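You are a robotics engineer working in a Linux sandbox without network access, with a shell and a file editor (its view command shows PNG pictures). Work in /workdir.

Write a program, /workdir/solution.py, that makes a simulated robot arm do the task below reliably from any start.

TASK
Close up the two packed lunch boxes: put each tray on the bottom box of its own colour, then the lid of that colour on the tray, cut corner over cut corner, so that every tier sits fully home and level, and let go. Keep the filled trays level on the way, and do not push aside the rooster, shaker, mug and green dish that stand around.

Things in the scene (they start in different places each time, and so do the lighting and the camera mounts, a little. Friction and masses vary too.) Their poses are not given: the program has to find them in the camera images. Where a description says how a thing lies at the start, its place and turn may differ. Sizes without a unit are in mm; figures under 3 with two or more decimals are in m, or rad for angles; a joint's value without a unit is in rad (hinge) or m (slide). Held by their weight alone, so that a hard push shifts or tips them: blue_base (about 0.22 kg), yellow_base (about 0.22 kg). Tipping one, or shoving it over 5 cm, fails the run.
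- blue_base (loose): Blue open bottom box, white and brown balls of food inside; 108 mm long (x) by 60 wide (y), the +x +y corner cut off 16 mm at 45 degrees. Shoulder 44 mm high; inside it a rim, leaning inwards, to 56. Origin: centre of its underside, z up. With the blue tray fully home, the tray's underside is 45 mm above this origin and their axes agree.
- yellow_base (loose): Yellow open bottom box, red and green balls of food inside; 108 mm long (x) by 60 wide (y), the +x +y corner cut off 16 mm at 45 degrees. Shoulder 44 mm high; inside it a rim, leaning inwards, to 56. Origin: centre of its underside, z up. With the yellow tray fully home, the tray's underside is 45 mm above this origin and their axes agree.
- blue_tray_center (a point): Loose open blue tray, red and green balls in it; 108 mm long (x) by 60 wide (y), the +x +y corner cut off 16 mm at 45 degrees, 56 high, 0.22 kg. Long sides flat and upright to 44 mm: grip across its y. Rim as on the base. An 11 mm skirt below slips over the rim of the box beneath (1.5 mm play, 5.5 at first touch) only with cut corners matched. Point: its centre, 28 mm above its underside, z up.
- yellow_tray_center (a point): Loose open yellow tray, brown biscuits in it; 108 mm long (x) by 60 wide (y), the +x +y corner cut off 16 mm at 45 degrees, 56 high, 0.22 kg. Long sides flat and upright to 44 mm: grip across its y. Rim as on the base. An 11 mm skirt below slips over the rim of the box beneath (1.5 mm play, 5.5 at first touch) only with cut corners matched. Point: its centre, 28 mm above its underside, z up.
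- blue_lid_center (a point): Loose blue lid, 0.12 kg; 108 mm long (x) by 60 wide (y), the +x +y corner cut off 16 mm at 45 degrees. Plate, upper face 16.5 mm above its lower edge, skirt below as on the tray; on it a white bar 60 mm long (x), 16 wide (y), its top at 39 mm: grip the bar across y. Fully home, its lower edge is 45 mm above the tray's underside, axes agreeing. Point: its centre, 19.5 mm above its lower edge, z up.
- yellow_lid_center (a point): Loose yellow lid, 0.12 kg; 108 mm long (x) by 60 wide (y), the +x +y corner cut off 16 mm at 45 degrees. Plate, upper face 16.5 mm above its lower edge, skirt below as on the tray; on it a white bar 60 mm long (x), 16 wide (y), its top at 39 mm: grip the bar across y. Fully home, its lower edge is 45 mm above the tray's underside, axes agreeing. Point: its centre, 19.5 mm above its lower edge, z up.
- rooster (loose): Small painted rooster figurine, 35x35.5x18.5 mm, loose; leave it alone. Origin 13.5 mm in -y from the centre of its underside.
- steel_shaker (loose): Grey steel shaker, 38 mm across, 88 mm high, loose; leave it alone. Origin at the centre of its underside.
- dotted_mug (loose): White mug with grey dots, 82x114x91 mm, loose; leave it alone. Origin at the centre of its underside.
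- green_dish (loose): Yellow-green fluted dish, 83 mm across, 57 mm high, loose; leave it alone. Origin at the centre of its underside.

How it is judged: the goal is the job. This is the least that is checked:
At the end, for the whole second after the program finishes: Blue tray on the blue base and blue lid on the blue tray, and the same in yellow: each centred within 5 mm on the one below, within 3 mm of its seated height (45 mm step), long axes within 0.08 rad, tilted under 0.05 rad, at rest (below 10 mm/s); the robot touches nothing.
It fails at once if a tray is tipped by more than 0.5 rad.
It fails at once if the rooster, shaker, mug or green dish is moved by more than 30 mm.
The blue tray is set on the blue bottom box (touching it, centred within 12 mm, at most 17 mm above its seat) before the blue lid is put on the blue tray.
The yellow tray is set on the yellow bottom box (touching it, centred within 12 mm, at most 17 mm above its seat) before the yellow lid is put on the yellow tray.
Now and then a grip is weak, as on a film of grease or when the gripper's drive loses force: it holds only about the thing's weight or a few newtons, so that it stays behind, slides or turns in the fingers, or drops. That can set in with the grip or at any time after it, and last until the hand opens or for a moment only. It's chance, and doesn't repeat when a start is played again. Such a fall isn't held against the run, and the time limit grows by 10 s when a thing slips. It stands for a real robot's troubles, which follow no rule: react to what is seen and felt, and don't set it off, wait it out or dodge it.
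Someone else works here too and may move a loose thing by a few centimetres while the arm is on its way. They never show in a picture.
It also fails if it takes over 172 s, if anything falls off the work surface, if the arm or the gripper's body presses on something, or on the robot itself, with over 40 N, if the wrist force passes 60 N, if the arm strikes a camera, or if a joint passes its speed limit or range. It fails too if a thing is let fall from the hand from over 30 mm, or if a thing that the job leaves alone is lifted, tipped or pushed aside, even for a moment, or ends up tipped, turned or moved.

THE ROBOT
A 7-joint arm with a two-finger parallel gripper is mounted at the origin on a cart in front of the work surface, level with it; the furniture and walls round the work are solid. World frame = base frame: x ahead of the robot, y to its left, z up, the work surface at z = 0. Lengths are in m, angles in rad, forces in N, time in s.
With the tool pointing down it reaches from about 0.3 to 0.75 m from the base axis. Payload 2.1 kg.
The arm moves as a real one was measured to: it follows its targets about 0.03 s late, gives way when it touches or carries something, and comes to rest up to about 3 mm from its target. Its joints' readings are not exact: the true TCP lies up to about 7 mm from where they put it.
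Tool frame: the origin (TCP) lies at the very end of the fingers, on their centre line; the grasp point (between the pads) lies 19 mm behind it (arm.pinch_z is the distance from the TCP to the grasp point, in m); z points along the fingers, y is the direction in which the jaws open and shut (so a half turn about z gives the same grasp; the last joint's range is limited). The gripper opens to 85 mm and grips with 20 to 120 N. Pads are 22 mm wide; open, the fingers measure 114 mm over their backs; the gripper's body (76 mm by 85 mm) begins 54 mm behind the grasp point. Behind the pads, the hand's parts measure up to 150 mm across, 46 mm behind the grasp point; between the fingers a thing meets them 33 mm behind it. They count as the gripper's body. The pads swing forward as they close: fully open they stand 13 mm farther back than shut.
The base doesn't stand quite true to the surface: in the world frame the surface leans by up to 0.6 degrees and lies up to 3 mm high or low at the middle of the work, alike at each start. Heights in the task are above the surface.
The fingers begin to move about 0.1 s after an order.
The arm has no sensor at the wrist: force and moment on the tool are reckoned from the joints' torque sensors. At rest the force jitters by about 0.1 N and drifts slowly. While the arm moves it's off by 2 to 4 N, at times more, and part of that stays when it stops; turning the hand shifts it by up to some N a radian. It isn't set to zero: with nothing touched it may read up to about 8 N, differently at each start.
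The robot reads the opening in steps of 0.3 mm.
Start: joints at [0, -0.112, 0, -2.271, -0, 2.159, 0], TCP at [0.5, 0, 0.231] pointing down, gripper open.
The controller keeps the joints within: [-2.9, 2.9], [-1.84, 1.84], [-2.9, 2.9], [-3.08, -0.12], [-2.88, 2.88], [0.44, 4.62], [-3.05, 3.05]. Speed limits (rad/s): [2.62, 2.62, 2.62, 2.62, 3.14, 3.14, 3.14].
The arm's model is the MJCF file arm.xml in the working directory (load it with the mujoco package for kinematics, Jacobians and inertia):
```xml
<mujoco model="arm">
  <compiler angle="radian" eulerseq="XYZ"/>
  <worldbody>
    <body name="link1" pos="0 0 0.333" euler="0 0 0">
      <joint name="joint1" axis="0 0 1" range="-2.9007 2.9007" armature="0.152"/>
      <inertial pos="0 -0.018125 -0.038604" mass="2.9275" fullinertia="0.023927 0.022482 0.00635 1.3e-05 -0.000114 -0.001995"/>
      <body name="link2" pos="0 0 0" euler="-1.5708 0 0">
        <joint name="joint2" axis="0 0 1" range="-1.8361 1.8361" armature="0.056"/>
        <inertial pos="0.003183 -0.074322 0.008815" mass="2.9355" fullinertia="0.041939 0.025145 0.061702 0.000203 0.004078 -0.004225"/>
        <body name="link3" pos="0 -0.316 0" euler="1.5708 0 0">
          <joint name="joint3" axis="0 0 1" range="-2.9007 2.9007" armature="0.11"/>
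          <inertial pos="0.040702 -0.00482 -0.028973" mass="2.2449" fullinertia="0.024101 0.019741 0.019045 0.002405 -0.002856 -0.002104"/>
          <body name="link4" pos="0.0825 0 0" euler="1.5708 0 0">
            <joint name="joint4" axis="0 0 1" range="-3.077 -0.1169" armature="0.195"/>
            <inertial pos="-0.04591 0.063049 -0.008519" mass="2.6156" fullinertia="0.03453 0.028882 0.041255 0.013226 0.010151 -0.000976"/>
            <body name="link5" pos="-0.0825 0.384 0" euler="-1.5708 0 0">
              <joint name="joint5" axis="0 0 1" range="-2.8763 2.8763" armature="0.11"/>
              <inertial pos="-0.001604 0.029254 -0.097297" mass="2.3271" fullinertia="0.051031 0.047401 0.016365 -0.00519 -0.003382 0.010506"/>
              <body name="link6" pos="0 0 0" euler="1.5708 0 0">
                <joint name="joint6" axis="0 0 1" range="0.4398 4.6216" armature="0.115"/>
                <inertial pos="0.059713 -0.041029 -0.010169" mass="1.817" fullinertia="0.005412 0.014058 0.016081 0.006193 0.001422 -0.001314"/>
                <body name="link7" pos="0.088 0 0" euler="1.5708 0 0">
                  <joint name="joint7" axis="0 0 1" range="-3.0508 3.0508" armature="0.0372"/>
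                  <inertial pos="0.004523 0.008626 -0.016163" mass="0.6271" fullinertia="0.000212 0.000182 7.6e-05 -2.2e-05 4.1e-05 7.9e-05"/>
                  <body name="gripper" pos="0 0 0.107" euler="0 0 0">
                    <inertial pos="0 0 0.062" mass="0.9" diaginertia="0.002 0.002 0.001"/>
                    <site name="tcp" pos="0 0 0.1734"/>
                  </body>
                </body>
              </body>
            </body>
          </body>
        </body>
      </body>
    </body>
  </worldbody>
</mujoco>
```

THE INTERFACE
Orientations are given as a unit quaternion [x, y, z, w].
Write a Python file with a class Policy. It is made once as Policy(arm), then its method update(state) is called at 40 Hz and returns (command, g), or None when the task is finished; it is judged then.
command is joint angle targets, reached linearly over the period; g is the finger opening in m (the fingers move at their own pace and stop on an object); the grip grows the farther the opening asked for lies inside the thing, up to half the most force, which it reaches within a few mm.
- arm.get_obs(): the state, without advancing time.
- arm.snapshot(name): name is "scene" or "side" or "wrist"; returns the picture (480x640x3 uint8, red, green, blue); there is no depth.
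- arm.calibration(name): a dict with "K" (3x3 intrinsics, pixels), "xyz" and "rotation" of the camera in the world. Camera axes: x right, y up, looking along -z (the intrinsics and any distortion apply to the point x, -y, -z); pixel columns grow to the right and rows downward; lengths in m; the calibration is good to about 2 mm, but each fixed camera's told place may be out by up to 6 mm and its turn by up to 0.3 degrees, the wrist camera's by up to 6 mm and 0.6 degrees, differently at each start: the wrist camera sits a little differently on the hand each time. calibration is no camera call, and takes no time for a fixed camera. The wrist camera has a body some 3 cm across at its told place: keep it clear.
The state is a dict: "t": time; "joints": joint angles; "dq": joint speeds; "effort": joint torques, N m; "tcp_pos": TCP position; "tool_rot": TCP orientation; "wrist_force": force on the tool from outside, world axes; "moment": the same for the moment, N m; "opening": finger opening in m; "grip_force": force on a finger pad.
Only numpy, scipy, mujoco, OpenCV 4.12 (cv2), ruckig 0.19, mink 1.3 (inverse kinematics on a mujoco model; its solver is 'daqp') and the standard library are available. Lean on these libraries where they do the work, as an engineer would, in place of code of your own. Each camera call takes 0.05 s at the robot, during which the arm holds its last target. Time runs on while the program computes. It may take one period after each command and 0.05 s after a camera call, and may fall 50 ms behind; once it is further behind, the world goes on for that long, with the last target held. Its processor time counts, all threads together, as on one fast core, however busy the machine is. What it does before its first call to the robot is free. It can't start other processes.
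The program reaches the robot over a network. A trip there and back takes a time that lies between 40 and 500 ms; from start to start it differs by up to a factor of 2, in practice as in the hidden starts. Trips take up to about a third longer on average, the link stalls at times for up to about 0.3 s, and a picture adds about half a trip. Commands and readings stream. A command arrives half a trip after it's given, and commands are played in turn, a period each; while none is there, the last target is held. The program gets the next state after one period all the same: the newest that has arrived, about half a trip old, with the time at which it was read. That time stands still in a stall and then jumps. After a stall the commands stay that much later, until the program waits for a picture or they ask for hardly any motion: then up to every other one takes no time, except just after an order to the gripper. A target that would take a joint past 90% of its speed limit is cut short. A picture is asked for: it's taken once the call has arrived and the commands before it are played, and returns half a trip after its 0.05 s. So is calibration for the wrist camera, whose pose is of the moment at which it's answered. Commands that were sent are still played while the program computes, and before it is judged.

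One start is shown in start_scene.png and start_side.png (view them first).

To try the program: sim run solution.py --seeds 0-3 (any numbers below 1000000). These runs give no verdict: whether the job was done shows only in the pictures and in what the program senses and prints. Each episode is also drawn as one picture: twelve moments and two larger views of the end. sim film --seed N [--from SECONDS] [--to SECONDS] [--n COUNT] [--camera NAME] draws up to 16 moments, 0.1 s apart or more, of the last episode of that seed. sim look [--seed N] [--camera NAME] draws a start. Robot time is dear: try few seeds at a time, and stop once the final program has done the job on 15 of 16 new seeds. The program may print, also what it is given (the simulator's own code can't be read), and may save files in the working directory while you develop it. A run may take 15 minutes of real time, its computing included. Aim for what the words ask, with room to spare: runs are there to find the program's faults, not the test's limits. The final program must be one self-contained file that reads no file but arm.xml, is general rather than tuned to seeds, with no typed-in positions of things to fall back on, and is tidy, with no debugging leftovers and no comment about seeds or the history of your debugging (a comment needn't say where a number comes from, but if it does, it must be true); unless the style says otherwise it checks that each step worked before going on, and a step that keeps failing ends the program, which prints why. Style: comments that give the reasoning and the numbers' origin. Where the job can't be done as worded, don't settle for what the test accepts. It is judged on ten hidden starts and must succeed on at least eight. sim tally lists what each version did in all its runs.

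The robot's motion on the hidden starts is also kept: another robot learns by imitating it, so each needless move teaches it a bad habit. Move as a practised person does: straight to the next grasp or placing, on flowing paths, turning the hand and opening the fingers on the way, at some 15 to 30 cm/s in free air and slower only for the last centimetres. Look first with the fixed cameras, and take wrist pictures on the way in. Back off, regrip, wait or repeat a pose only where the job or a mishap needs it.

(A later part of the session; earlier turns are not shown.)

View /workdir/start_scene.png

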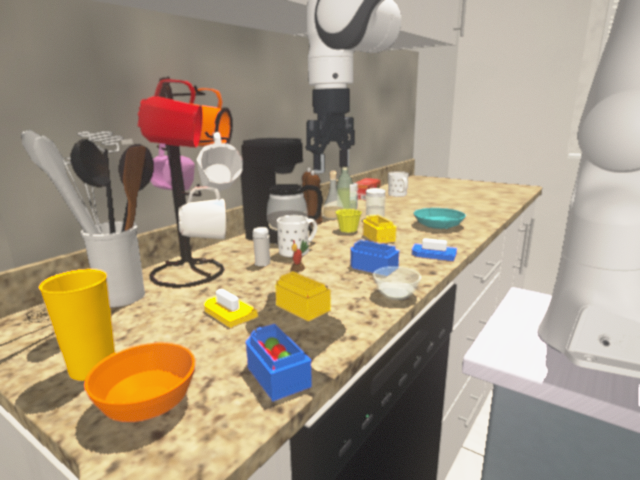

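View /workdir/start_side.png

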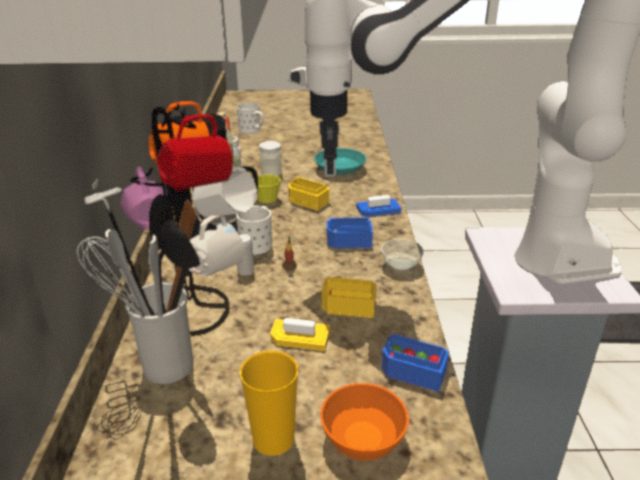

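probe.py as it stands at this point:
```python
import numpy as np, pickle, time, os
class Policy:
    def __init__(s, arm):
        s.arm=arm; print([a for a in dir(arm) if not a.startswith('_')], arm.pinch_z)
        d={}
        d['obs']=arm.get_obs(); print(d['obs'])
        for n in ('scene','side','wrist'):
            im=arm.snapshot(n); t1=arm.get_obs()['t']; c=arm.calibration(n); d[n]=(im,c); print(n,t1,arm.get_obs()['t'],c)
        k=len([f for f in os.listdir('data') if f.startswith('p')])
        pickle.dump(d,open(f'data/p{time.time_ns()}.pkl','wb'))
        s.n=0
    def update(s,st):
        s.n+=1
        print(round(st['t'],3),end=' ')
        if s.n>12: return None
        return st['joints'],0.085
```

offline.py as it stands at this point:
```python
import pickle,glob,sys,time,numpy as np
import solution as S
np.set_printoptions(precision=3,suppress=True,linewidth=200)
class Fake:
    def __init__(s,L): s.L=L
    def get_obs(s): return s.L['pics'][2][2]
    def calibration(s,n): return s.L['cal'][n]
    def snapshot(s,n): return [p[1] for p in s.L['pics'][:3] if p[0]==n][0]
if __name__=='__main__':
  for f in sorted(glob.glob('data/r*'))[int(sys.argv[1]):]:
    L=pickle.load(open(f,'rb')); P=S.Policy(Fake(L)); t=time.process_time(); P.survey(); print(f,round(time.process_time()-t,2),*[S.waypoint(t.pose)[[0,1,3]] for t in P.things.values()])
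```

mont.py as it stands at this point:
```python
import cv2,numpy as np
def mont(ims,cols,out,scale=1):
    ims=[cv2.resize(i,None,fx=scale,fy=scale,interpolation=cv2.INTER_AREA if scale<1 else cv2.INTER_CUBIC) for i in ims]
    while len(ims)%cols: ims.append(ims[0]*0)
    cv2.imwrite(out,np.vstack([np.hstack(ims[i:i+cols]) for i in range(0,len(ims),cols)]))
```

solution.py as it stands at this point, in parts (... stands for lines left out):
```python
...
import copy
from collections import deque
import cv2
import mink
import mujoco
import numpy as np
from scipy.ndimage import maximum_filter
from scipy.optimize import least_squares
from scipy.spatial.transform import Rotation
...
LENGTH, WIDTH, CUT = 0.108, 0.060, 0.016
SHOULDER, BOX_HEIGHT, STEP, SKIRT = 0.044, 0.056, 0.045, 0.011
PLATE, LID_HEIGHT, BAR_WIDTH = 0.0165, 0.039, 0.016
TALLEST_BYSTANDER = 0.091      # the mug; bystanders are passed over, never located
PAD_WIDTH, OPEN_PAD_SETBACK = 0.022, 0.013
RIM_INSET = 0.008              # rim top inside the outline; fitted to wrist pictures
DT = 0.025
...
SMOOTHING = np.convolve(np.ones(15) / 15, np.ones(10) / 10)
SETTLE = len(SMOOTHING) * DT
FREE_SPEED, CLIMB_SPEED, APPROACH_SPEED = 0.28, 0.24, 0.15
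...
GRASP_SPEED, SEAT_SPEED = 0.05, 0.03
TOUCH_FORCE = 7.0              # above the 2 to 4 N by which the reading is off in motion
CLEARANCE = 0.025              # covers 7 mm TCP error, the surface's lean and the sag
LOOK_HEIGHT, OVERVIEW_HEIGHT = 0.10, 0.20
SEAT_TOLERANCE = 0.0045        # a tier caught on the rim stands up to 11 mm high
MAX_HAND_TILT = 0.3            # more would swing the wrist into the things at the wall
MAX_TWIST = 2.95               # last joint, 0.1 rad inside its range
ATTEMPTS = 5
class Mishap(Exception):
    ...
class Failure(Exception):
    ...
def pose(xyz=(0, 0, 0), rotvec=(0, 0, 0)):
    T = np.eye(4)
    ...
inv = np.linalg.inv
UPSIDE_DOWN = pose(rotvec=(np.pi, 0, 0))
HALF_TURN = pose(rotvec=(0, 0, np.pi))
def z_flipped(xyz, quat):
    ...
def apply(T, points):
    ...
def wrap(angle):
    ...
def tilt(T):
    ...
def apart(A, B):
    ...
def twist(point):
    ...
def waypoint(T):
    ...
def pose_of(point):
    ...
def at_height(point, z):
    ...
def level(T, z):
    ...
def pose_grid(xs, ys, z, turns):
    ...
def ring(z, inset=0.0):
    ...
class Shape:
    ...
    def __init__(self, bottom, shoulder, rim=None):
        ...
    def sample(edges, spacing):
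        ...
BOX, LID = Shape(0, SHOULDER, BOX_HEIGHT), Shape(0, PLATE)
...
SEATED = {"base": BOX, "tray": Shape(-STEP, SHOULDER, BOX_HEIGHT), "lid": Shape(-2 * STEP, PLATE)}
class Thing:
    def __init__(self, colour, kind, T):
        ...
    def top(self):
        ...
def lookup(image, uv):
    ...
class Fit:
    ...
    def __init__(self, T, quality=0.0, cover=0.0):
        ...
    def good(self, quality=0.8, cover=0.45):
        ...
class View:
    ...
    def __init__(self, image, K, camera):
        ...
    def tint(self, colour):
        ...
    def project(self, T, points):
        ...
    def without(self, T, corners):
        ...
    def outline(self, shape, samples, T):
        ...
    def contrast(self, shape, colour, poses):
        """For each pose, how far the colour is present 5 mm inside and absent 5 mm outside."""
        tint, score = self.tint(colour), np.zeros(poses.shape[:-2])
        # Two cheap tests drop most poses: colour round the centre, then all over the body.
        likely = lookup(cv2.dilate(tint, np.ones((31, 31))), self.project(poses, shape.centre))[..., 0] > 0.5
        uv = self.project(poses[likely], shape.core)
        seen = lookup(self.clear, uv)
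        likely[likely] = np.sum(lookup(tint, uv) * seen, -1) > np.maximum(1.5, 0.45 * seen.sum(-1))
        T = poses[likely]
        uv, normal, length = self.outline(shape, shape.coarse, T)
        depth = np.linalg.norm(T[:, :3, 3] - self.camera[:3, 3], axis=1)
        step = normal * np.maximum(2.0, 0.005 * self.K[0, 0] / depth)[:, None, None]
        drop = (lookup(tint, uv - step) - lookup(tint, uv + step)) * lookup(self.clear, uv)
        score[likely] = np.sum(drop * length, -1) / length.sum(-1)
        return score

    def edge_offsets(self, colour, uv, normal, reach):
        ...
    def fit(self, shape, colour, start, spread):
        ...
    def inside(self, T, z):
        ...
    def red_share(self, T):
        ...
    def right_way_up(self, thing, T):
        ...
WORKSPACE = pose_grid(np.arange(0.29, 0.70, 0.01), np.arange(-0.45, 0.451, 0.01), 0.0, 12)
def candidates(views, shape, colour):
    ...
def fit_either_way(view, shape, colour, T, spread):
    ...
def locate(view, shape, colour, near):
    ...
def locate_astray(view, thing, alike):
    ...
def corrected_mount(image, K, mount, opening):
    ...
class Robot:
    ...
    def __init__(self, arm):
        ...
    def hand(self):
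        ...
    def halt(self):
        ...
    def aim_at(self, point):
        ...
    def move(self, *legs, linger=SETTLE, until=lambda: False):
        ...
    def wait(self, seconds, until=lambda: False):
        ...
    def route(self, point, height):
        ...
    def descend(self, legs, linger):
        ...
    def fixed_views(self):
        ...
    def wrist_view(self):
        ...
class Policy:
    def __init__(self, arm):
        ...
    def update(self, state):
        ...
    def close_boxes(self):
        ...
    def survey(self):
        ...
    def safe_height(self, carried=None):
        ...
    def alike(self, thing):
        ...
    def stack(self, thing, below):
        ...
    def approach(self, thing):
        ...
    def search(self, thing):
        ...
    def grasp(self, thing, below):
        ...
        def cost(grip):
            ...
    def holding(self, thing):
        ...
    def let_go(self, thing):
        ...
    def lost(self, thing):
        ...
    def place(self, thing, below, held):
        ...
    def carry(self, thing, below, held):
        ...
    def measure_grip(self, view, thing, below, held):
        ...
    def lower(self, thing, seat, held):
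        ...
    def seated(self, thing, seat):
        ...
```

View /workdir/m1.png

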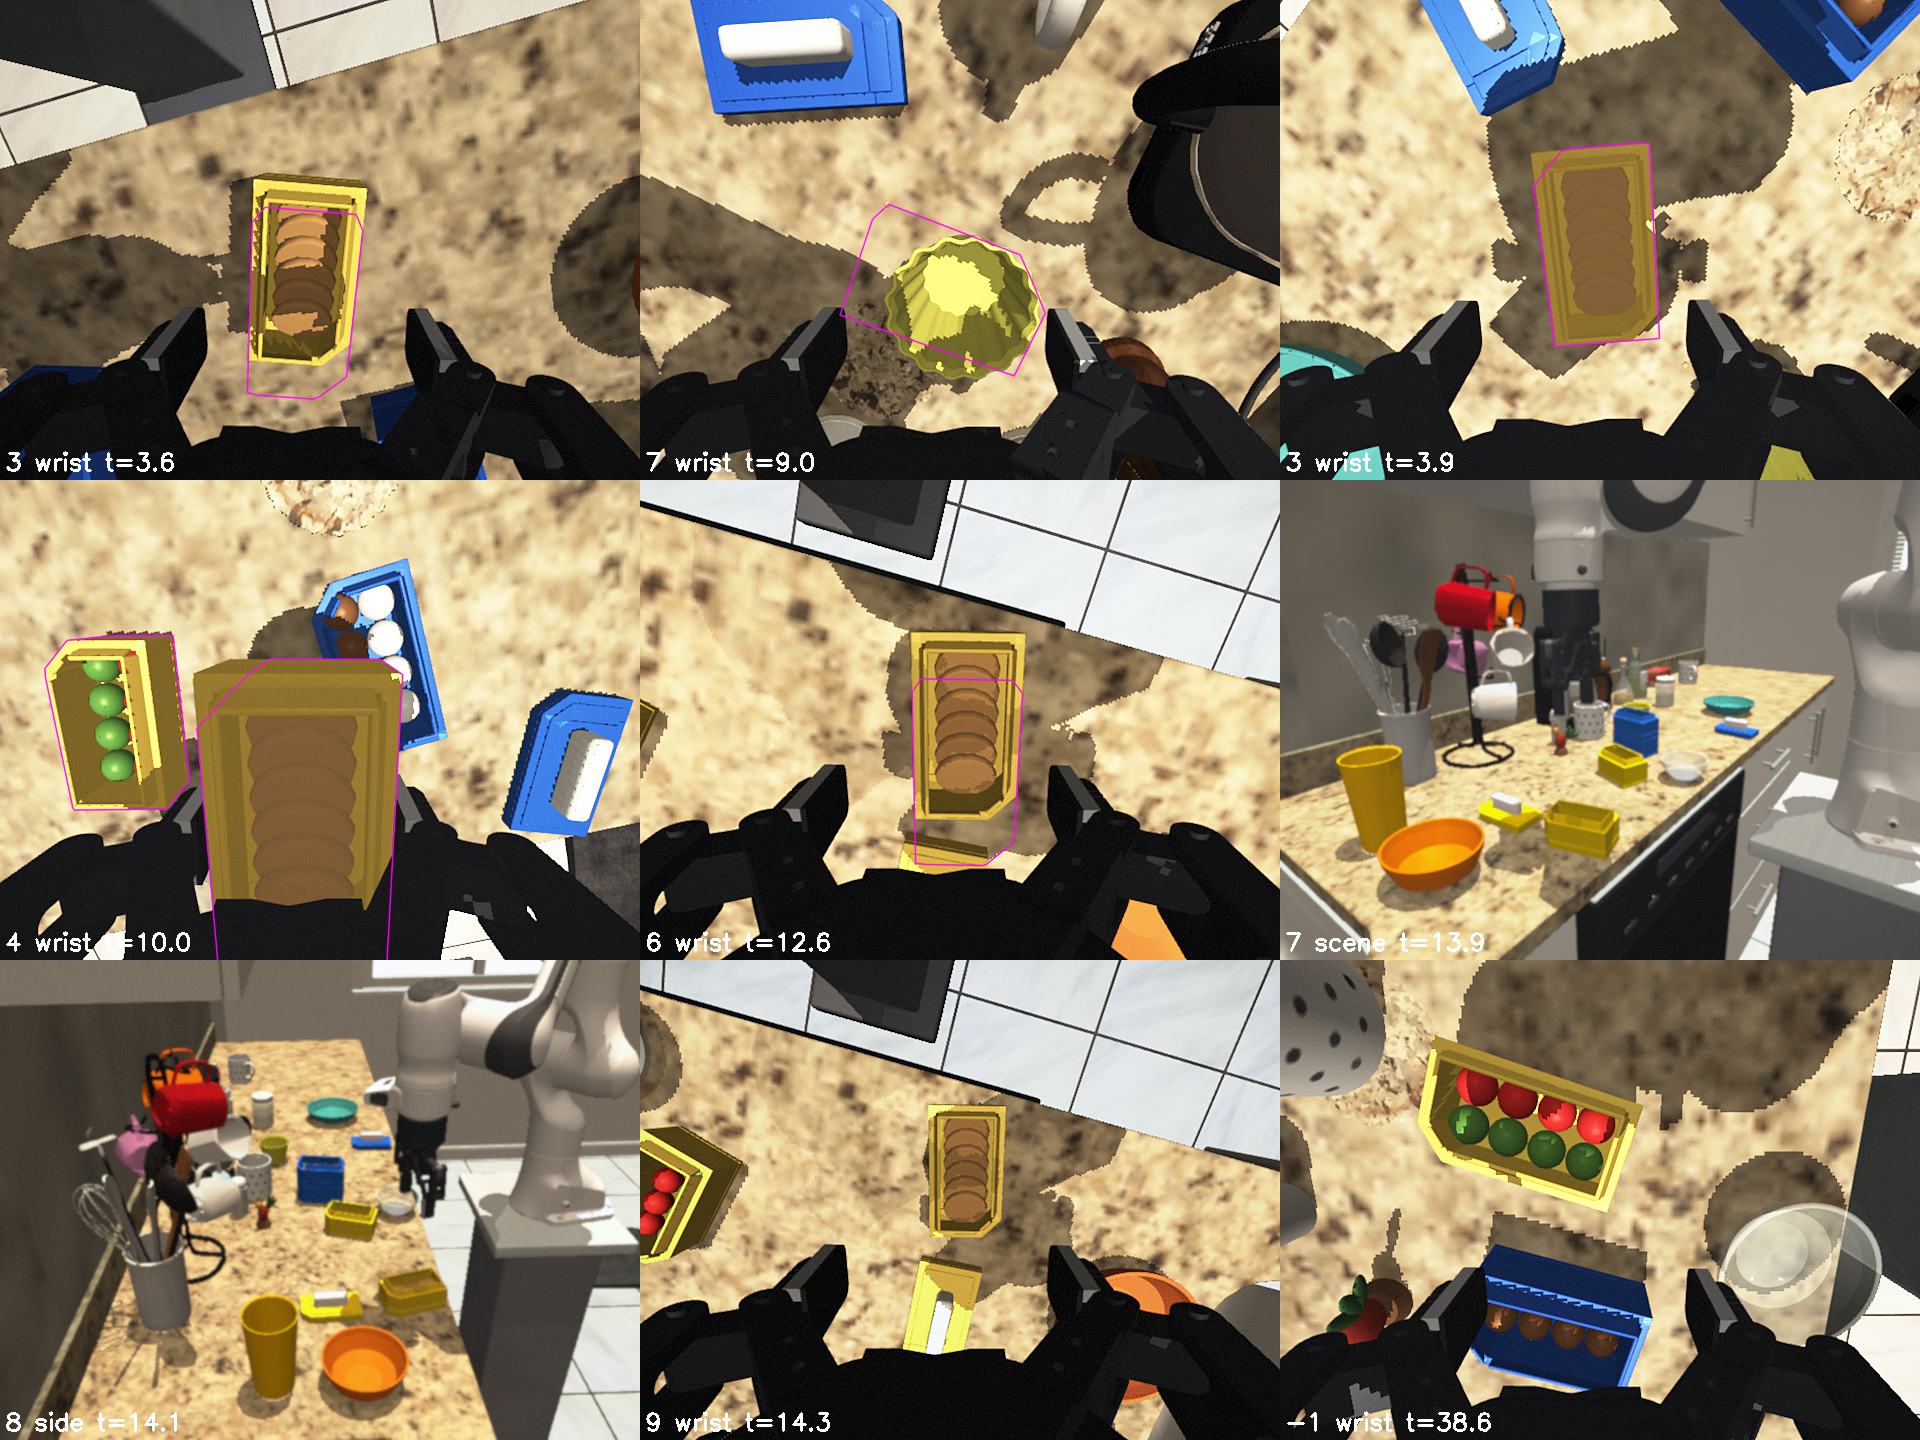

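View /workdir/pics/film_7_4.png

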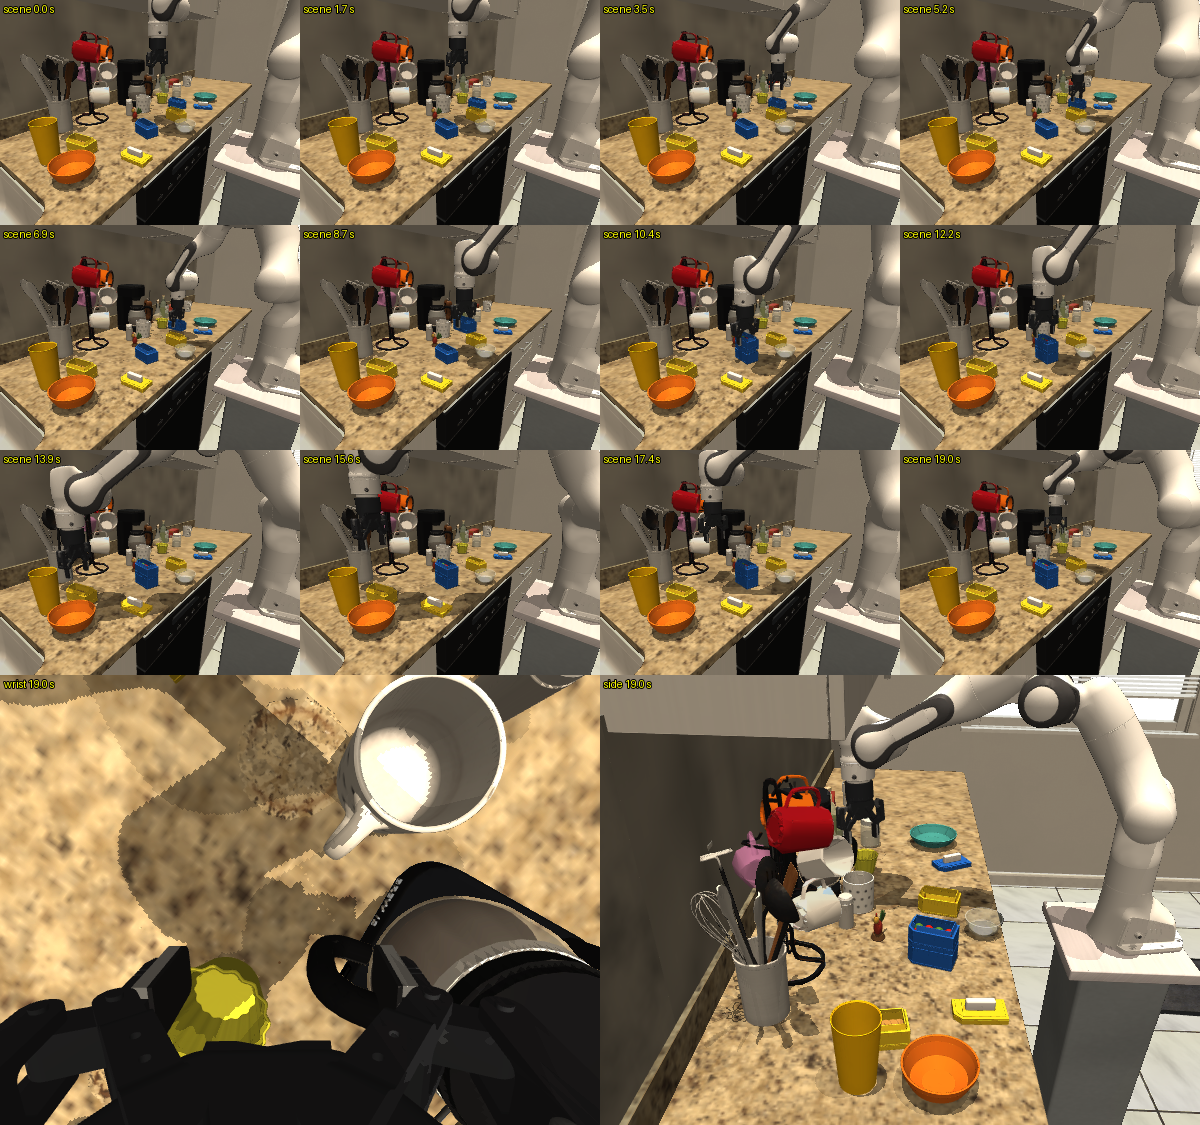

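```bash
cd /workdir; cat > probe.py <<'E'
import pickle, time
class Policy:
    def __init__(s, arm):
        L=dict(cal={},pics=[])
        for n in ('scene','side','wrist'):
            im=arm.snapshot(n); L['pics'].append((n,im,arm.get_obs(),0)); L['cal'][n]=arm.calibration(n)
        f=f'data/r{time.time_ns()}s.pkl'; pickle.dump(L,open(f,'wb')); print(f)
    def update(s,st): return None
E
sim run probe.py --seeds 4,6,11,13,14,15,16,17,19,21,23 2>&1 | grep -E "^seed .*ran|data|rror|usage"
```

```text
seed 4: ran (2.48 s)
    data/r1799216125049625943s.pkl
seed 6: ran (2.7 s)
    data/r1799216129805407775s.pkl
seed 11: ran (2.42 s)
    data/r1799216129154411009s.pkl
seed 13: ran (2.65 s)
    data/r1799216129883411065s.pkl
seed 14: ran (2.3 s)
    data/r1799216132614630470s.pkl
seed 15: ran (2.62 s)
    data/r1799216136980981031s.pkl
seed 16: ran (2.38 s)
    data/r1799216138322658690s.pkl
seed 17: ran (2.23 s)
    data/r1799216137054988625s.pkl
seed 19: ran (2.71 s)
    data/r1799216140778443828s.pkl
seed 21: ran (2.53 s)
    data/r1799216143976372535s.pkl
seed 23: ran (2.43 s)
    data/r1799216144097151284s.pkl
```

```bash
cd /workdir; python - <<'E'
s=open('solution.py').read()
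old=s[s.index("        # Two cheap tests drop"):s.index("        T = poses[likely]")]
s=s.replace(old,"""        # Most poses are dropped cheaply: their walls are not on the colour.
        uv = self.project(poses, shape.core)
        seen = lookup(self.clear, uv)
        likely = np.sum(lookup(tint, uv) * seen, -1) > np.maximum(1.5, 0.45 * seen.sum(-1))
""")
open('solution.py','w').write(s)
E
cat > t9.py <<'E'
from offline import *
import cv2
from mont import mont
ims=[]
for f in sorted(glob.glob('data/r*')):
    L=pickle.load(open(f,'rb')); P=S.Policy(Fake(L)); t=time.process_time(); P.survey(); print(f[-9:],round(time.process_time()-t,2),*[S.waypoint(t.pose)[[0,1,3]].round(2) for t in P.things.values()])
    V=P.robot.fixed_views()+[P.robot.wrist_view()]
    for c in ('blue','yellow'):
        print('   ',c,'box',[(round(s,2),*T[:2,3].round(2).tolist()) for s,_,T in [(float(a),b,c) for a,b,c in S.candidates(V,S.BOX,c)][:4]],'lid',[(round(s,2),*T[:2,3].round(2).tolist()) for s,_,T in [(float(a),b,c) for a,b,c in S.candidates(V,S.LID,c)][:4]])
    for v,(y0,x0) in zip(V,((150,130),(150,190))):
        im=v.rgb[...,::-1].astype(np.uint8).copy()
        for t in P.things.values(): cv2.polylines(im,[cv2.convexHull(np.round(v.project(t.pose,t.shape.corners)*16).astype(np.int32))],True,dict(base=(255,255,255),tray=(255,0,255),lid=(0,0,0))[t.kind],1,cv2.LINE_AA,4)
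        ims.append(im[y0:y0+280,x0:x0+340])
mont(ims,6,'m1.png',1)
E
python t9.py
```

View /workdir/m1.png

```text
85440.pkl 1.02 [ 0.47 -0.12  0.32] [0.56 0.29 0.  ] [ 0.34  0.31 -0.52] [ 0.48  0.1  -0.05] [ 0.55 -0.26  0.26] [ 0.36 -0.31  0.79]
    blue box [(2.51, 0.47, -0.12), (1.9, 0.56, 0.29), (0.92, 0.34, 0.31), (0.84, 0.42, -0.13)] lid [(1.58, 0.57, 0.29), (1.56, 0.47, -0.12), (1.48, 0.34, 0.31), (1.01, 0.53, 0.26)]
    yellow box [(2.59, 0.48, 0.1), (2.04, 0.55, -0.26), (1.01, 0.43, 0.1), (0.87, 0.36, -0.32)] lid [(1.55, 0.47, 0.11), (1.36, 0.36, -0.31), (1.1, 0.55, -0.26), (1.02, 0.56, -0.33)]
46562.pkl 0.9 [ 0.47 -0.12  0.06] [ 0.34  0.29 -0.  ] [ 0.36 -0.24 -0.26] [ 0.47  0.05 -0.23] [ 0.5  -0.3  -0.79] [0.55 0.34 0.52]
    blue box [(2.56, 0.47, -0.12), (1.75, 0.34, 0.29), (1.16, 0.36, -0.24), (0.95, 0.42, -0.12)] lid [(1.73, 0.36, -0.24), (1.63, 0.34, 0.29), (1.56, 0.46, -0.13), (0.87, 0.41, -0.21)]
    yellow box [(2.9, 0.47, 0.05), (1.91, 0.5, -0.3), (1.28, 0.66, -0.34), (0.98, 0.42, 0.06)] lid [(1.62, 0.47, 0.05), (1.49, 0.55, 0.34), (1.2, 0.49, -0.3), (1.06, 0.66, -0.34)]
37413.pkl 0.96 [ 0.51 -0.06 -0.16] [ 0.49 -0.24  0.  ] [ 0.36 -0.33 -0.  ] [ 0.45  0.08 -0.32] [0.36 0.32 0.26] [0.51 0.34 0.  ]
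    blue box [(2.23, 0.49, -0.24), (2.14, 0.51, -0.06), (1.02, 0.52, -0.28), (0.89, 0.44, -0.24)] lid [(1.52, 0.47, -0.27), (1.41, 0.36, -0.33), (1.16, 0.51, -0.06), (1.09, 0.52, -0.27)]
    yellow box [(2.87, 0.45, 0.08), (1.6, 0.36, 0.32), (1.15, 0.63, -0.29), (0.96, 0.4, 0.1)] lid [(1.7, 0.45, 0.08), (1.64, 0.51, 0.34), (1.0, 0.63, -0.32), (0.96, 0.44, 0.03)]
30491.pkl 0.79 [ 0.48  0.05 -0.28] [ 0.56  0.31 -0.  ] [ 0.52 -0.25  0.52] [ 0.49 -0.08 -0.32] [ 0.39  0.26 -0.26] [ 0.37 -0.27 -0.  ]
    blue box [(2.36, 0.48, 0.05), (1.79, 0.56, 0.31), (1.16, 0.53, -0.25), (0.81, 0.45, 0.09)] lid [(1.7, 0.52, -0.25), (1.61, 0.48, 0.06), (1.14, 0.56, 0.31), (1.0, 0.51, 0.02)]
    yellow box [(1.86, 0.39, 0.26), (1.85, 0.49, -0.07), (1.07, 0.66, -0.32), (0.96, 0.37, -0.28)] lid [(1.37, 0.37, -0.27), (1.27, 0.49, -0.08), (1.18, 0.39, 0.26), (1.13, 0.52, -0.12)]
5943s.pkl 0.76 [ 0.47  0.14 -0.28] [ 0.54 -0.27 -0.26] [ 0.4  -0.36  0.52] [ 0.45 -0.09 -0.23] [0.57 0.4  0.26] [0.37 0.32 0.  ]
    blue box [(2.56, 0.47, 0.14), (1.8, 0.54, -0.27), (0.85, 0.56, -0.32), (0.74, 0.44, 0.18)] lid [(1.55, 0.47, 0.14), (1.44, 0.4, -0.36), (1.22, 0.54, -0.27), (1.06, 0.54, -0.32)]
    yellow box [(2.53, 0.45, -0.09), (1.18, 0.57, 0.4), (1.11, 0.69, -0.34), (0.98, 0.4, -0.08)] lid [(1.59, 0.37, 0.32), (1.48, 0.45, -0.09), (1.08, 0.66, -0.34), (0.84, 0.44, -0.15)]
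1009s.pkl 0.96 [ 0.5   0.07 -0.33] [0.46 0.34 0.26] [ 0.54 -0.31  0.26] [ 0.49 -0.05 -0.26] [ 0.38 -0.33  0.26] [ 0.4   0.23 -0.26]
    blue box [(2.58, 0.5, 0.07), (1.76, 0.46, 0.34), (1.3, 0.54, -0.31), (0.7, 0.41, 0.32)] lid [(1.92, 0.54, -0.31), (1.55, 0.51, 0.07), (1.12, 0.46, 0.34), (0.93, 0.51, 0.02)]
    yellow box [(2.28, 0.49, -0.05), (1.74, 0.38, -0.33), (1.24, 0.68, -0.37), (0.88, 0.51, -0.1)] lid [(1.83, 0.4, 0.23), (1.41, 0.48, -0.06), (1.2, 0.38, -0.33), (1.18, 0.68, -0.37)]
7775s.pkl 1.07 [ 0.48  0.1  -0.08] [ 0.34  0.28 -0.52] [ 0.54  0.03 -0.  ] [ 0.54 -0.08 -0.12] [ 0.46 -0.36  0.26] [ 0.34 -0.27  0.26]
    blue box [(2.68, 0.48, 0.1), (1.99, 0.34, 0.28), (0.89, 0.43, 0.11), (0.7, 0.51, 0.06)] lid [(1.5, 0.34, 0.28), (1.49, 0.48, 0.1), (0.93, 0.48, 0.05), (0.76, 0.35, 0.23)]
    yellow box [(2.55, 0.54, -0.08), (1.77, 0.46, -0.36), (1.19, 0.63, -0.33), (1.18, 0.34, -0.27)] lid [(1.66, 0.34, -0.27), (1.57, 0.54, -0.08), (1.08, 0.46, -0.36), (1.05, 0.65, -0.34)]
1065s.pkl 0.94 [ 0.51 -0.03 -0.17] [ 0.38  0.24 -0.52] [0.47 0.37 0.  ] [ 0.49  0.14 -0.35] [ 0.33 -0.28 -0.26] [ 0.51 -0.35  0.26]
    blue box [(2.45, 0.5, -0.03), (2.05, 0.38, 0.24), (0.9, 0.34, 0.27), (0.8, 0.53, -0.07)] lid [(1.52, 0.37, 0.25), (1.44, 0.5, -0.03), (1.09, 0.47, 0.37), (0.95, 0.53, -0.07)]
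    yellow box [(2.2, 0.49, 0.14), (2.0, 0.33, -0.28), (1.24, 0.63, -0.32), (1.16, 0.51, -0.35)] lid [(1.73, 0.51, -0.35), (1.39, 0.34, -0.28), (1.2, 0.48, 0.15), (1.03, 0.51, 0.1)]
0470s.pkl 1.04 [ 0.51 -0.12  0.25] [0.37 0.34 0.26] [ 0.37 -0.22 -0.26] [0.56 0.12 0.15] [0.52 0.34 0.26] [ 0.53 -0.27  0.26]
    blue box [(2.49, 0.51, -0.12), (1.67, 0.37, 0.34), (1.18, 0.37, -0.22), (0.96, 0.46, -0.13)] lid [(1.85, 0.37, -0.22), (1.64, 0.51, -0.12), (1.17, 0.37, 0.34), (0.88, 0.54, -0.18)]
    yellow box [(2.4, 0.56, 0.12), (1.93, 0.52, 0.34), (1.1, 0.66, -0.34), (1.03, 0.63, -0.3)] lid [(1.64, 0.53, -0.27), (1.48, 0.56, 0.12), (1.24, 0.52, 0.34), (1.03, 0.66, -0.35)]
1031s.pkl 1.02 [ 0.52  0.08 -0.31] [0.5  0.33 0.  ] [ 0.58 -0.28  0.  ] [ 0.54 -0.07 -0.11] [ 0.35  0.33 -0.26] [ 0.34 -0.28  0.26]
    blue box [(2.39, 0.51, 0.09), (1.86, 0.5, 0.33), (1.01, 0.58, -0.28), (0.77, 0.55, 0.06)] lid [(1.56, 0.58, -0.28), (1.46, 0.5, 0.33), (1.43, 0.52, 0.08), (0.94, 0.52, 0.03)]
    yellow box [(2.51, 0.53, -0.07), (1.77, 0.35, 0.33), (1.1, 0.34, -0.29), (0.99, 0.65, -0.41)] lid [(1.67, 0.34, -0.28), (1.48, 0.53, -0.07), (1.13, 0.35, 0.33), (0.84, 0.67, -0.45)]
8625s.pkl 1.07 [ 0.51  0.03 -0.1 ] [ 0.34  0.29 -0.52] [0.58 0.32 0.  ] [ 0.42 -0.14  0.07] [ 0.36 -0.36 -0.26] [ 0.49 -0.33  0.52]
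    blue box [(2.5, 0.51, 0.03), (1.91, 0.34, 0.29), (0.78, 0.54, -0.01), (0.65, 0.46, 0.03)] lid [(1.47, 0.51, 0.03), (1.4, 0.34, 0.29), (1.29, 0.58, 0.32), (0.98, 0.54, -0.01)]
    yellow box [(2.04, 0.42, -0.14), (1.73, 0.36, -0.36), (0.87, 0.49, -0.33), (0.81, 0.68, -0.34)] lid [(1.49, 0.42, -0.14), (1.28, 0.49, -0.33), (1.06, 0.36, -0.36), (0.83, 0.38, -0.17)]
8690s.pkl 1.2 [ 0.46 -0.13 -0.11] [ 0.52 -0.28 -0.52] [ 0.34 -0.29  0.26] [0.51 0.06 0.25] [0.36 0.31 0.79] [ 0.54  0.33 -0.52]
    blue box [(2.01, 0.46, -0.13), (1.45, 0.52, -0.28), (1.01, 0.34, -0.3), (0.81, 0.41, -0.12)] lid [(1.48, 0.46, -0.13), (1.41, 0.34, -0.29), (1.07, 0.54, -0.33), (0.95, 0.51, -0.28)]
    yellow box [(2.81, 0.51, 0.06), (1.86, 0.36, 0.31), (1.11, 0.53, 0.34), (0.98, 0.46, 0.06)] lid [(1.77, 0.51, 0.06), (1.56, 0.54, 0.33), (1.18, 0.35, 0.32), (0.82, 0.55, 0.02)]
3828s.pkl 1.3 [ 0.48 -0.09 -0.31] [ 0.4  -0.28 -0.26] [ 0.49 -0.15 -0.26] [0.53 0.16 0.02] [ 0.55 -0.34 -0.52] [0.36 0.26 0.52]
    blue box [(2.71, 0.48, -0.09), (2.2, 0.4, -0.28), (0.86, 0.43, -0.32), (0.77, 0.43, -0.07)] lid [(1.64, 0.4, -0.28), (1.59, 0.49, -0.1), (0.97, 0.44, -0.11), (0.92, 0.49, -0.15)]
    yellow box [(2.63, 0.53, 0.16), (1.91, 0.55, -0.34), (1.28, 0.65, -0.28), (1.11, 0.36, 0.26)] lid [(1.71, 0.36, 0.26), (1.61, 0.53, 0.16), (1.36, 0.55, -0.33), (0.98, 0.68, -0.35)]
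2535s.pkl 0.96 [ 0.55  0.12 -0.28] [0.38 0.23 0.52] [ 0.34 -0.27 -0.26] [ 0.44 -0.12 -0.27] [0.48 0.37 0.26] [ 0.53 -0.29 -0.26]
    blue box [(2.28, 0.55, 0.12), (2.12, 0.38, 0.23), (1.1, 0.33, -0.27), (0.86, 0.33, 0.21)] lid [(1.69, 0.34, -0.27), (1.42, 0.55, 0.12), (1.34, 0.38, 0.23), (0.88, 0.55, 0.07)]
    yellow box [(2.37, 0.44, -0.12), (1.44, 0.48, 0.37), (0.9, 0.69, -0.4), (0.83, 0.39, -0.1)] lid [(1.51, 0.44, -0.12), (1.44, 0.53, -0.29), (0.9, 0.46, -0.17), (0.84, 0.66, -0.42)]
1284s.pkl 0.98 [ 0.41 -0.31 -0.26] [ 0.53  0.11 -0.26] [ 0.41 -0.39 -0.52] [ 0.5  -0.13 -0.21] [ 0.49  0.33 -0.52] [0.35 0.3  0.79]
    blue box [(2.72, 0.53, 0.11), (1.94, 0.41, -0.31), (0.77, 0.54, 0.06), (0.77, 0.36, -0.3)] lid [(1.59, 0.53, 0.11), (1.22, 0.41, -0.31), (0.9, 0.52, 0.06), (0.77, 0.41, -0.39)]
    yellow box [(2.63, 0.5, -0.13), (1.78, 0.49, 0.33), (1.21, 0.61, -0.27), (1.04, 0.35, 0.3)] lid [(1.6, 0.5, -0.13), (1.36, 0.35, 0.3), (1.08, 0.49, 0.34), (0.99, 0.62, -0.27)]
```

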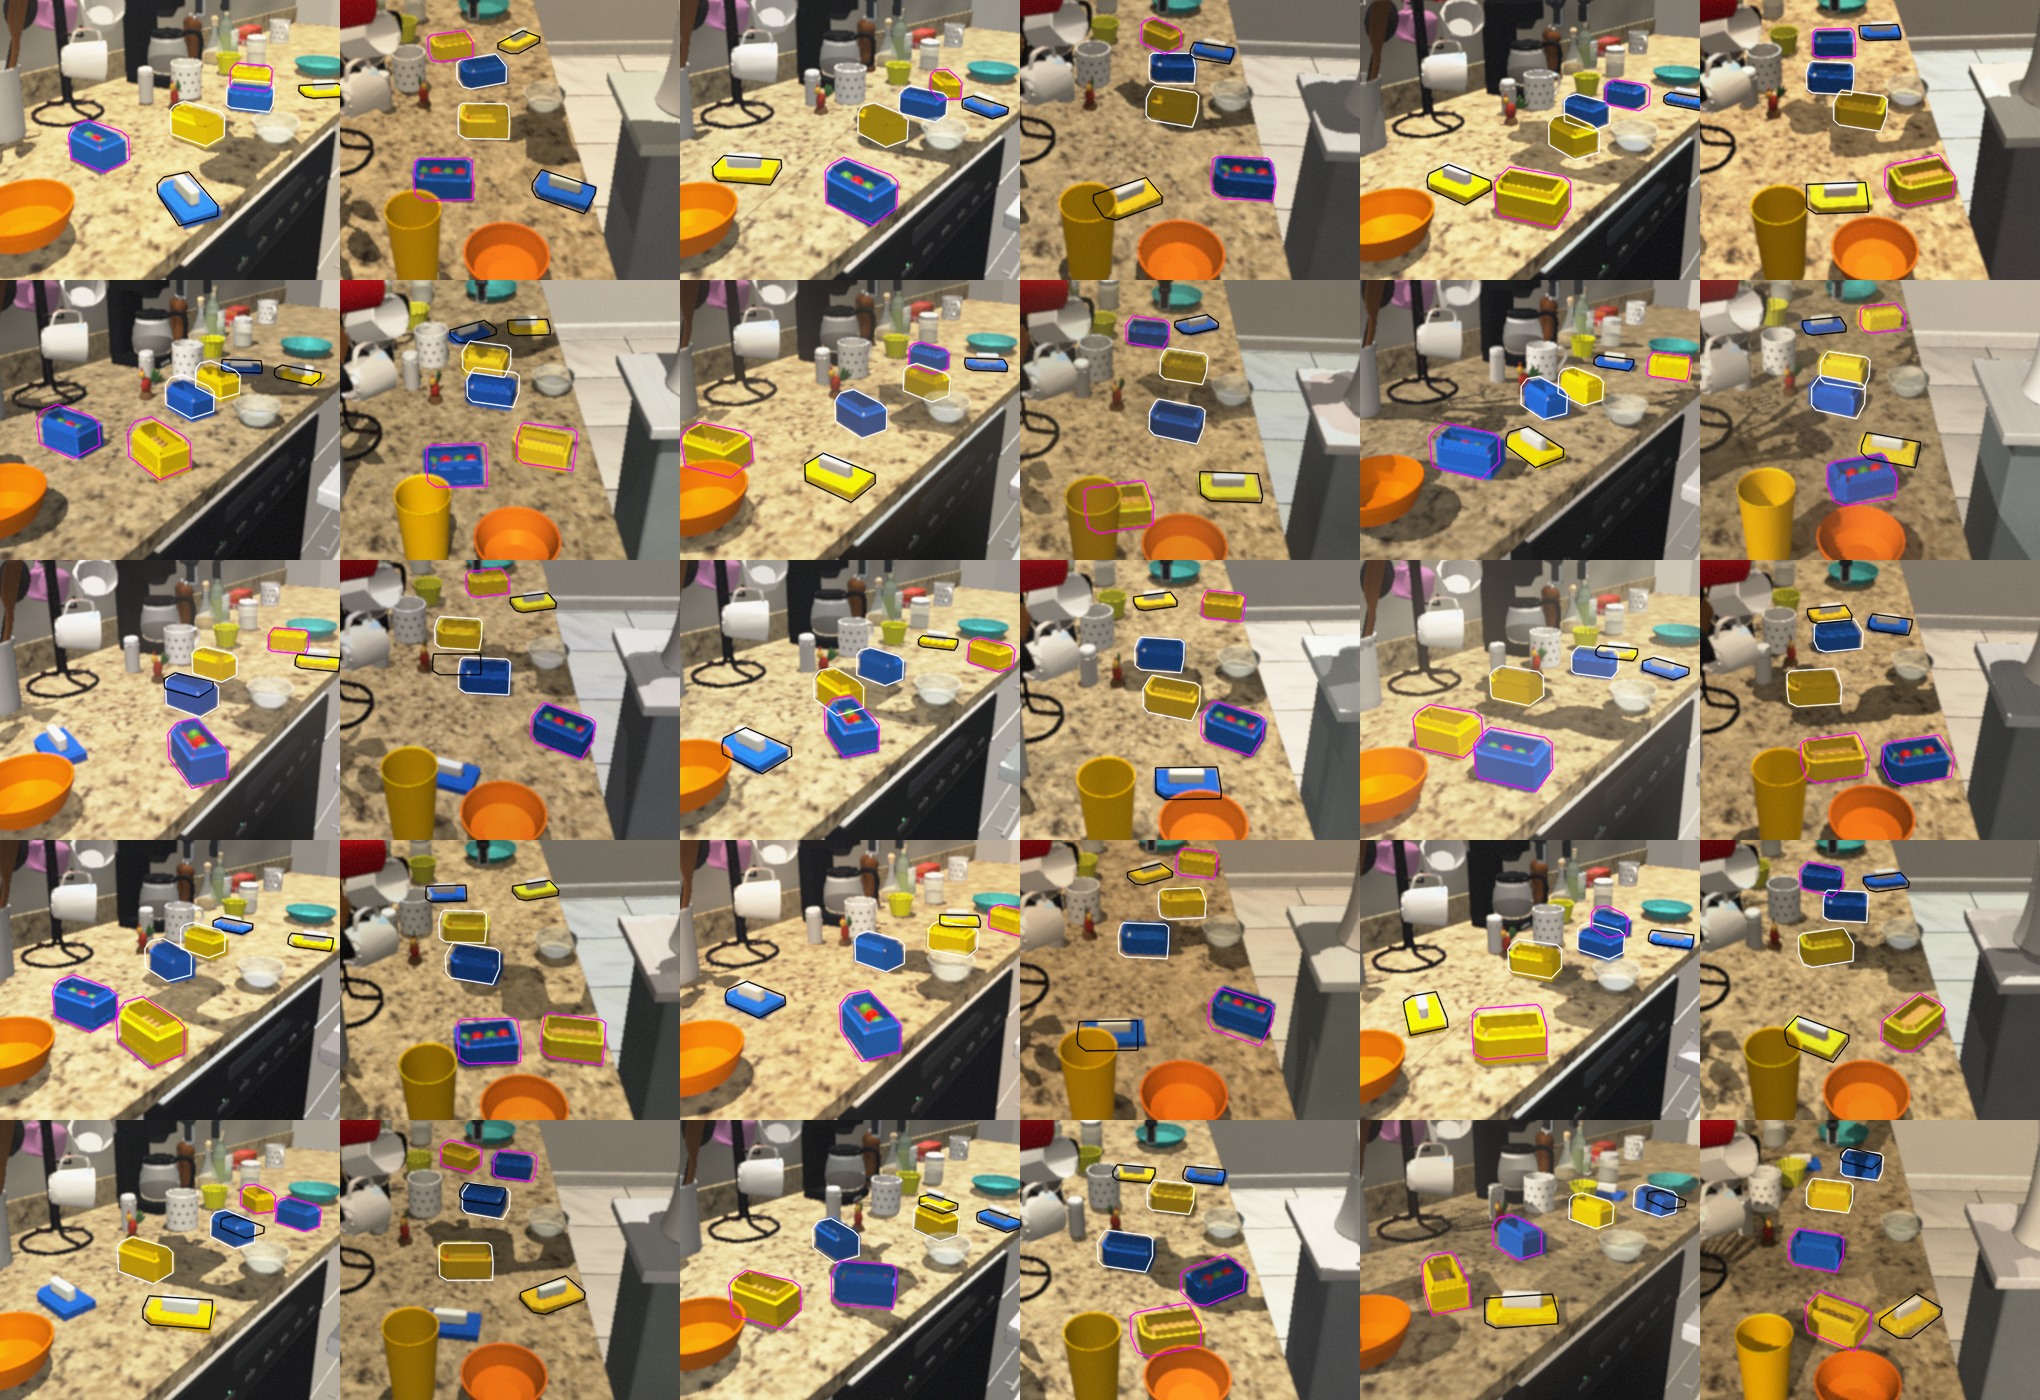

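```bash
cd /workdir; cat > t10.py <<'E'
from offline import *
import cv2
d=pickle.load(open(sorted(glob.glob('data/p*'))[1],'rb'))
def tri(pa,pb):
    A=0;b=0
    for n,p in (('scene',pa),('side',pb)):
        c=d[n][1]; T=S.z_flipped(c['xyz'],c['rotation']); r=T[:3,:3]@np.linalg.solve(c['K'],[p[0]/2,p[1]/2,1]); r/=np.linalg.norm(r); M=np.eye(3)-np.outer(r,r); A=A+M; b=b+M@T[:3,3]
    X=np.linalg.solve(A,b); return X
X=tri((111,549),(518,730)); c=d['side'][1]; T=S.z_flipped(c['xyz'],c['rotation']); print('cup top',X,'r',29/584*(S.inv(T)@np.r_[X,1])[2])
print('bowl',tri((245,722),(711,822)),'red mug',tri((315,230),(375,315)),'white mug',tri((383,430),(425,490)),tri((415,320),(440,380)))
for f in sorted(glob.glob('data/r*')):
    L=pickle.load(open(f,'rb')); P=S.Policy(Fake(L)); P.survey(); V=P.robot.fixed_views()+[P.robot.wrist_view()]
    out=[]
    for v in V[:2]:
        m=cv2.erode((v.tint('yellow')>.9).astype(np.uint8),np.ones((3,3)))>0; rgb=cv2.blur(v.rgb,(3,3)); ratio=(rgb[...,0]-rgb[...,1])/(rgb[...,1]-rgb[...,2]+1); m&=rgb[...,0]<235
        box=v
        for t in P.things.values():
            if t.colour=='yellow': box=box.without(t.pose,t.shape.corners)
        dish=v.without(np.eye(4),np.array([[x,y,z] for x in (.58,.74) for y in (-.42,-.26) for z in (0,.06)])).clear==0
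        a=ratio[m&(box.clear==0)]; b=ratio[m&dish&(box.clear>0)]
        out+=[np.percentile(a,[5,50,95]).round(2),np.percentile(b,[5,50,95]).round(2) if len(b) else None]
    print(f[-9:],*out)
E
python t10.py
```

```text
cup top [0.597 0.499 0.138] r 0.041683726898232375
bowl [0.458 0.501 0.048] red mug [0.729 0.206 0.34 ] white mug [0.714 0.165 0.138] [0.693 0.127 0.244]
85440.pkl [0.12 0.19 0.23] [0.05 0.07 0.1 ] [0.23 0.3  0.34] [0.11 0.12 0.16]
46562.pkl [0.17 0.24 0.27] [0.03 0.03 0.07] [0.31 0.34 0.4 ] [0.07 0.08 0.13]
37413.pkl [0.07 0.24 0.26] [0.04 0.07 0.1 ] [0.06 0.34 0.39] [0.1  0.14 0.18]
30491.pkl [0.15 0.21 0.24] [0.03 0.05 0.07] [0.2  0.26 0.32] [0.06 0.07 0.09]
5943s.pkl [0.09 0.26 0.35] [0.06 0.08 0.1 ] [0.03 0.34 0.47] [0.09 0.11 0.14]
1009s.pkl [0.11 0.16 0.2 ] [0.04 0.06 0.09] [0.16 0.22 0.28] [0.09 0.1  0.13]
7775s.pkl [0.14 0.29 0.32] [0.05 0.07 0.1 ] [0.06 0.3  0.33] [0.06 0.07 0.11]
1065s.pkl [0.17 0.25 0.28] [0.03 0.03 0.06] [0.26 0.33 0.36] [0.06 0.07 0.11]
0470s.pkl [0.21 0.31 0.35] [0.03 0.07 0.08] [0.32 0.36 0.42] [0.1  0.11 0.16]
1031s.pkl [0.07 0.22 0.24] [0.03 0.05 0.06] [0.02 0.27 0.31] [0.06 0.07 0.11]
8625s.pkl [0.16 0.23 0.26] [-0.03  0.11  0.14] [0.27 0.32 0.35] [0.15 0.16 0.19]
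8690s.pkl [0.11 0.25 0.26] [0.05 0.06 0.1 ] [0.   0.29 0.4 ] [0.07 0.09 0.14]
3828s.pkl [0.2  0.27 0.29] [0.04 0.05 0.08] [0.28 0.34 0.37] [0.07 0.08 0.12]
2535s.pkl [0.16 0.27 0.3 ] [0.02 0.03 0.06] [0.19 0.33 0.38] [0.04 0.06 0.08]
1284s.pkl [0.14 0.23 0.28] [0.05 0.08 0.11] [0.25 0.31 0.35] [0.12 0.13 0.15]
/workdir/t10.py:15: RuntimeWarning: divide by zero encountered in divide
  m=cv2.erode((v.tint('yellow')>.9).astype(np.uint8),np.ones((3,3)))>0; rgb=cv2.blur(v.rgb,(3,3)); ratio=(rgb[...,0]-rgb[...,1])/(rgb[...,1]-rgb[...,2]+1); m&=rgb[...,0]<235
/workdir/t10.py:15: RuntimeWarning: invalid value encountered in divide
  m=cv2.erode((v.tint('yellow')>.9).astype(np.uint8),np.ones((3,3)))>0; rgb=cv2.blur(v.rgb,(3,3)); ratio=(rgb[...,0]-rgb[...,1])/(rgb[...,1]-rgb[...,2]+1); m&=rgb[...,0]<235
```

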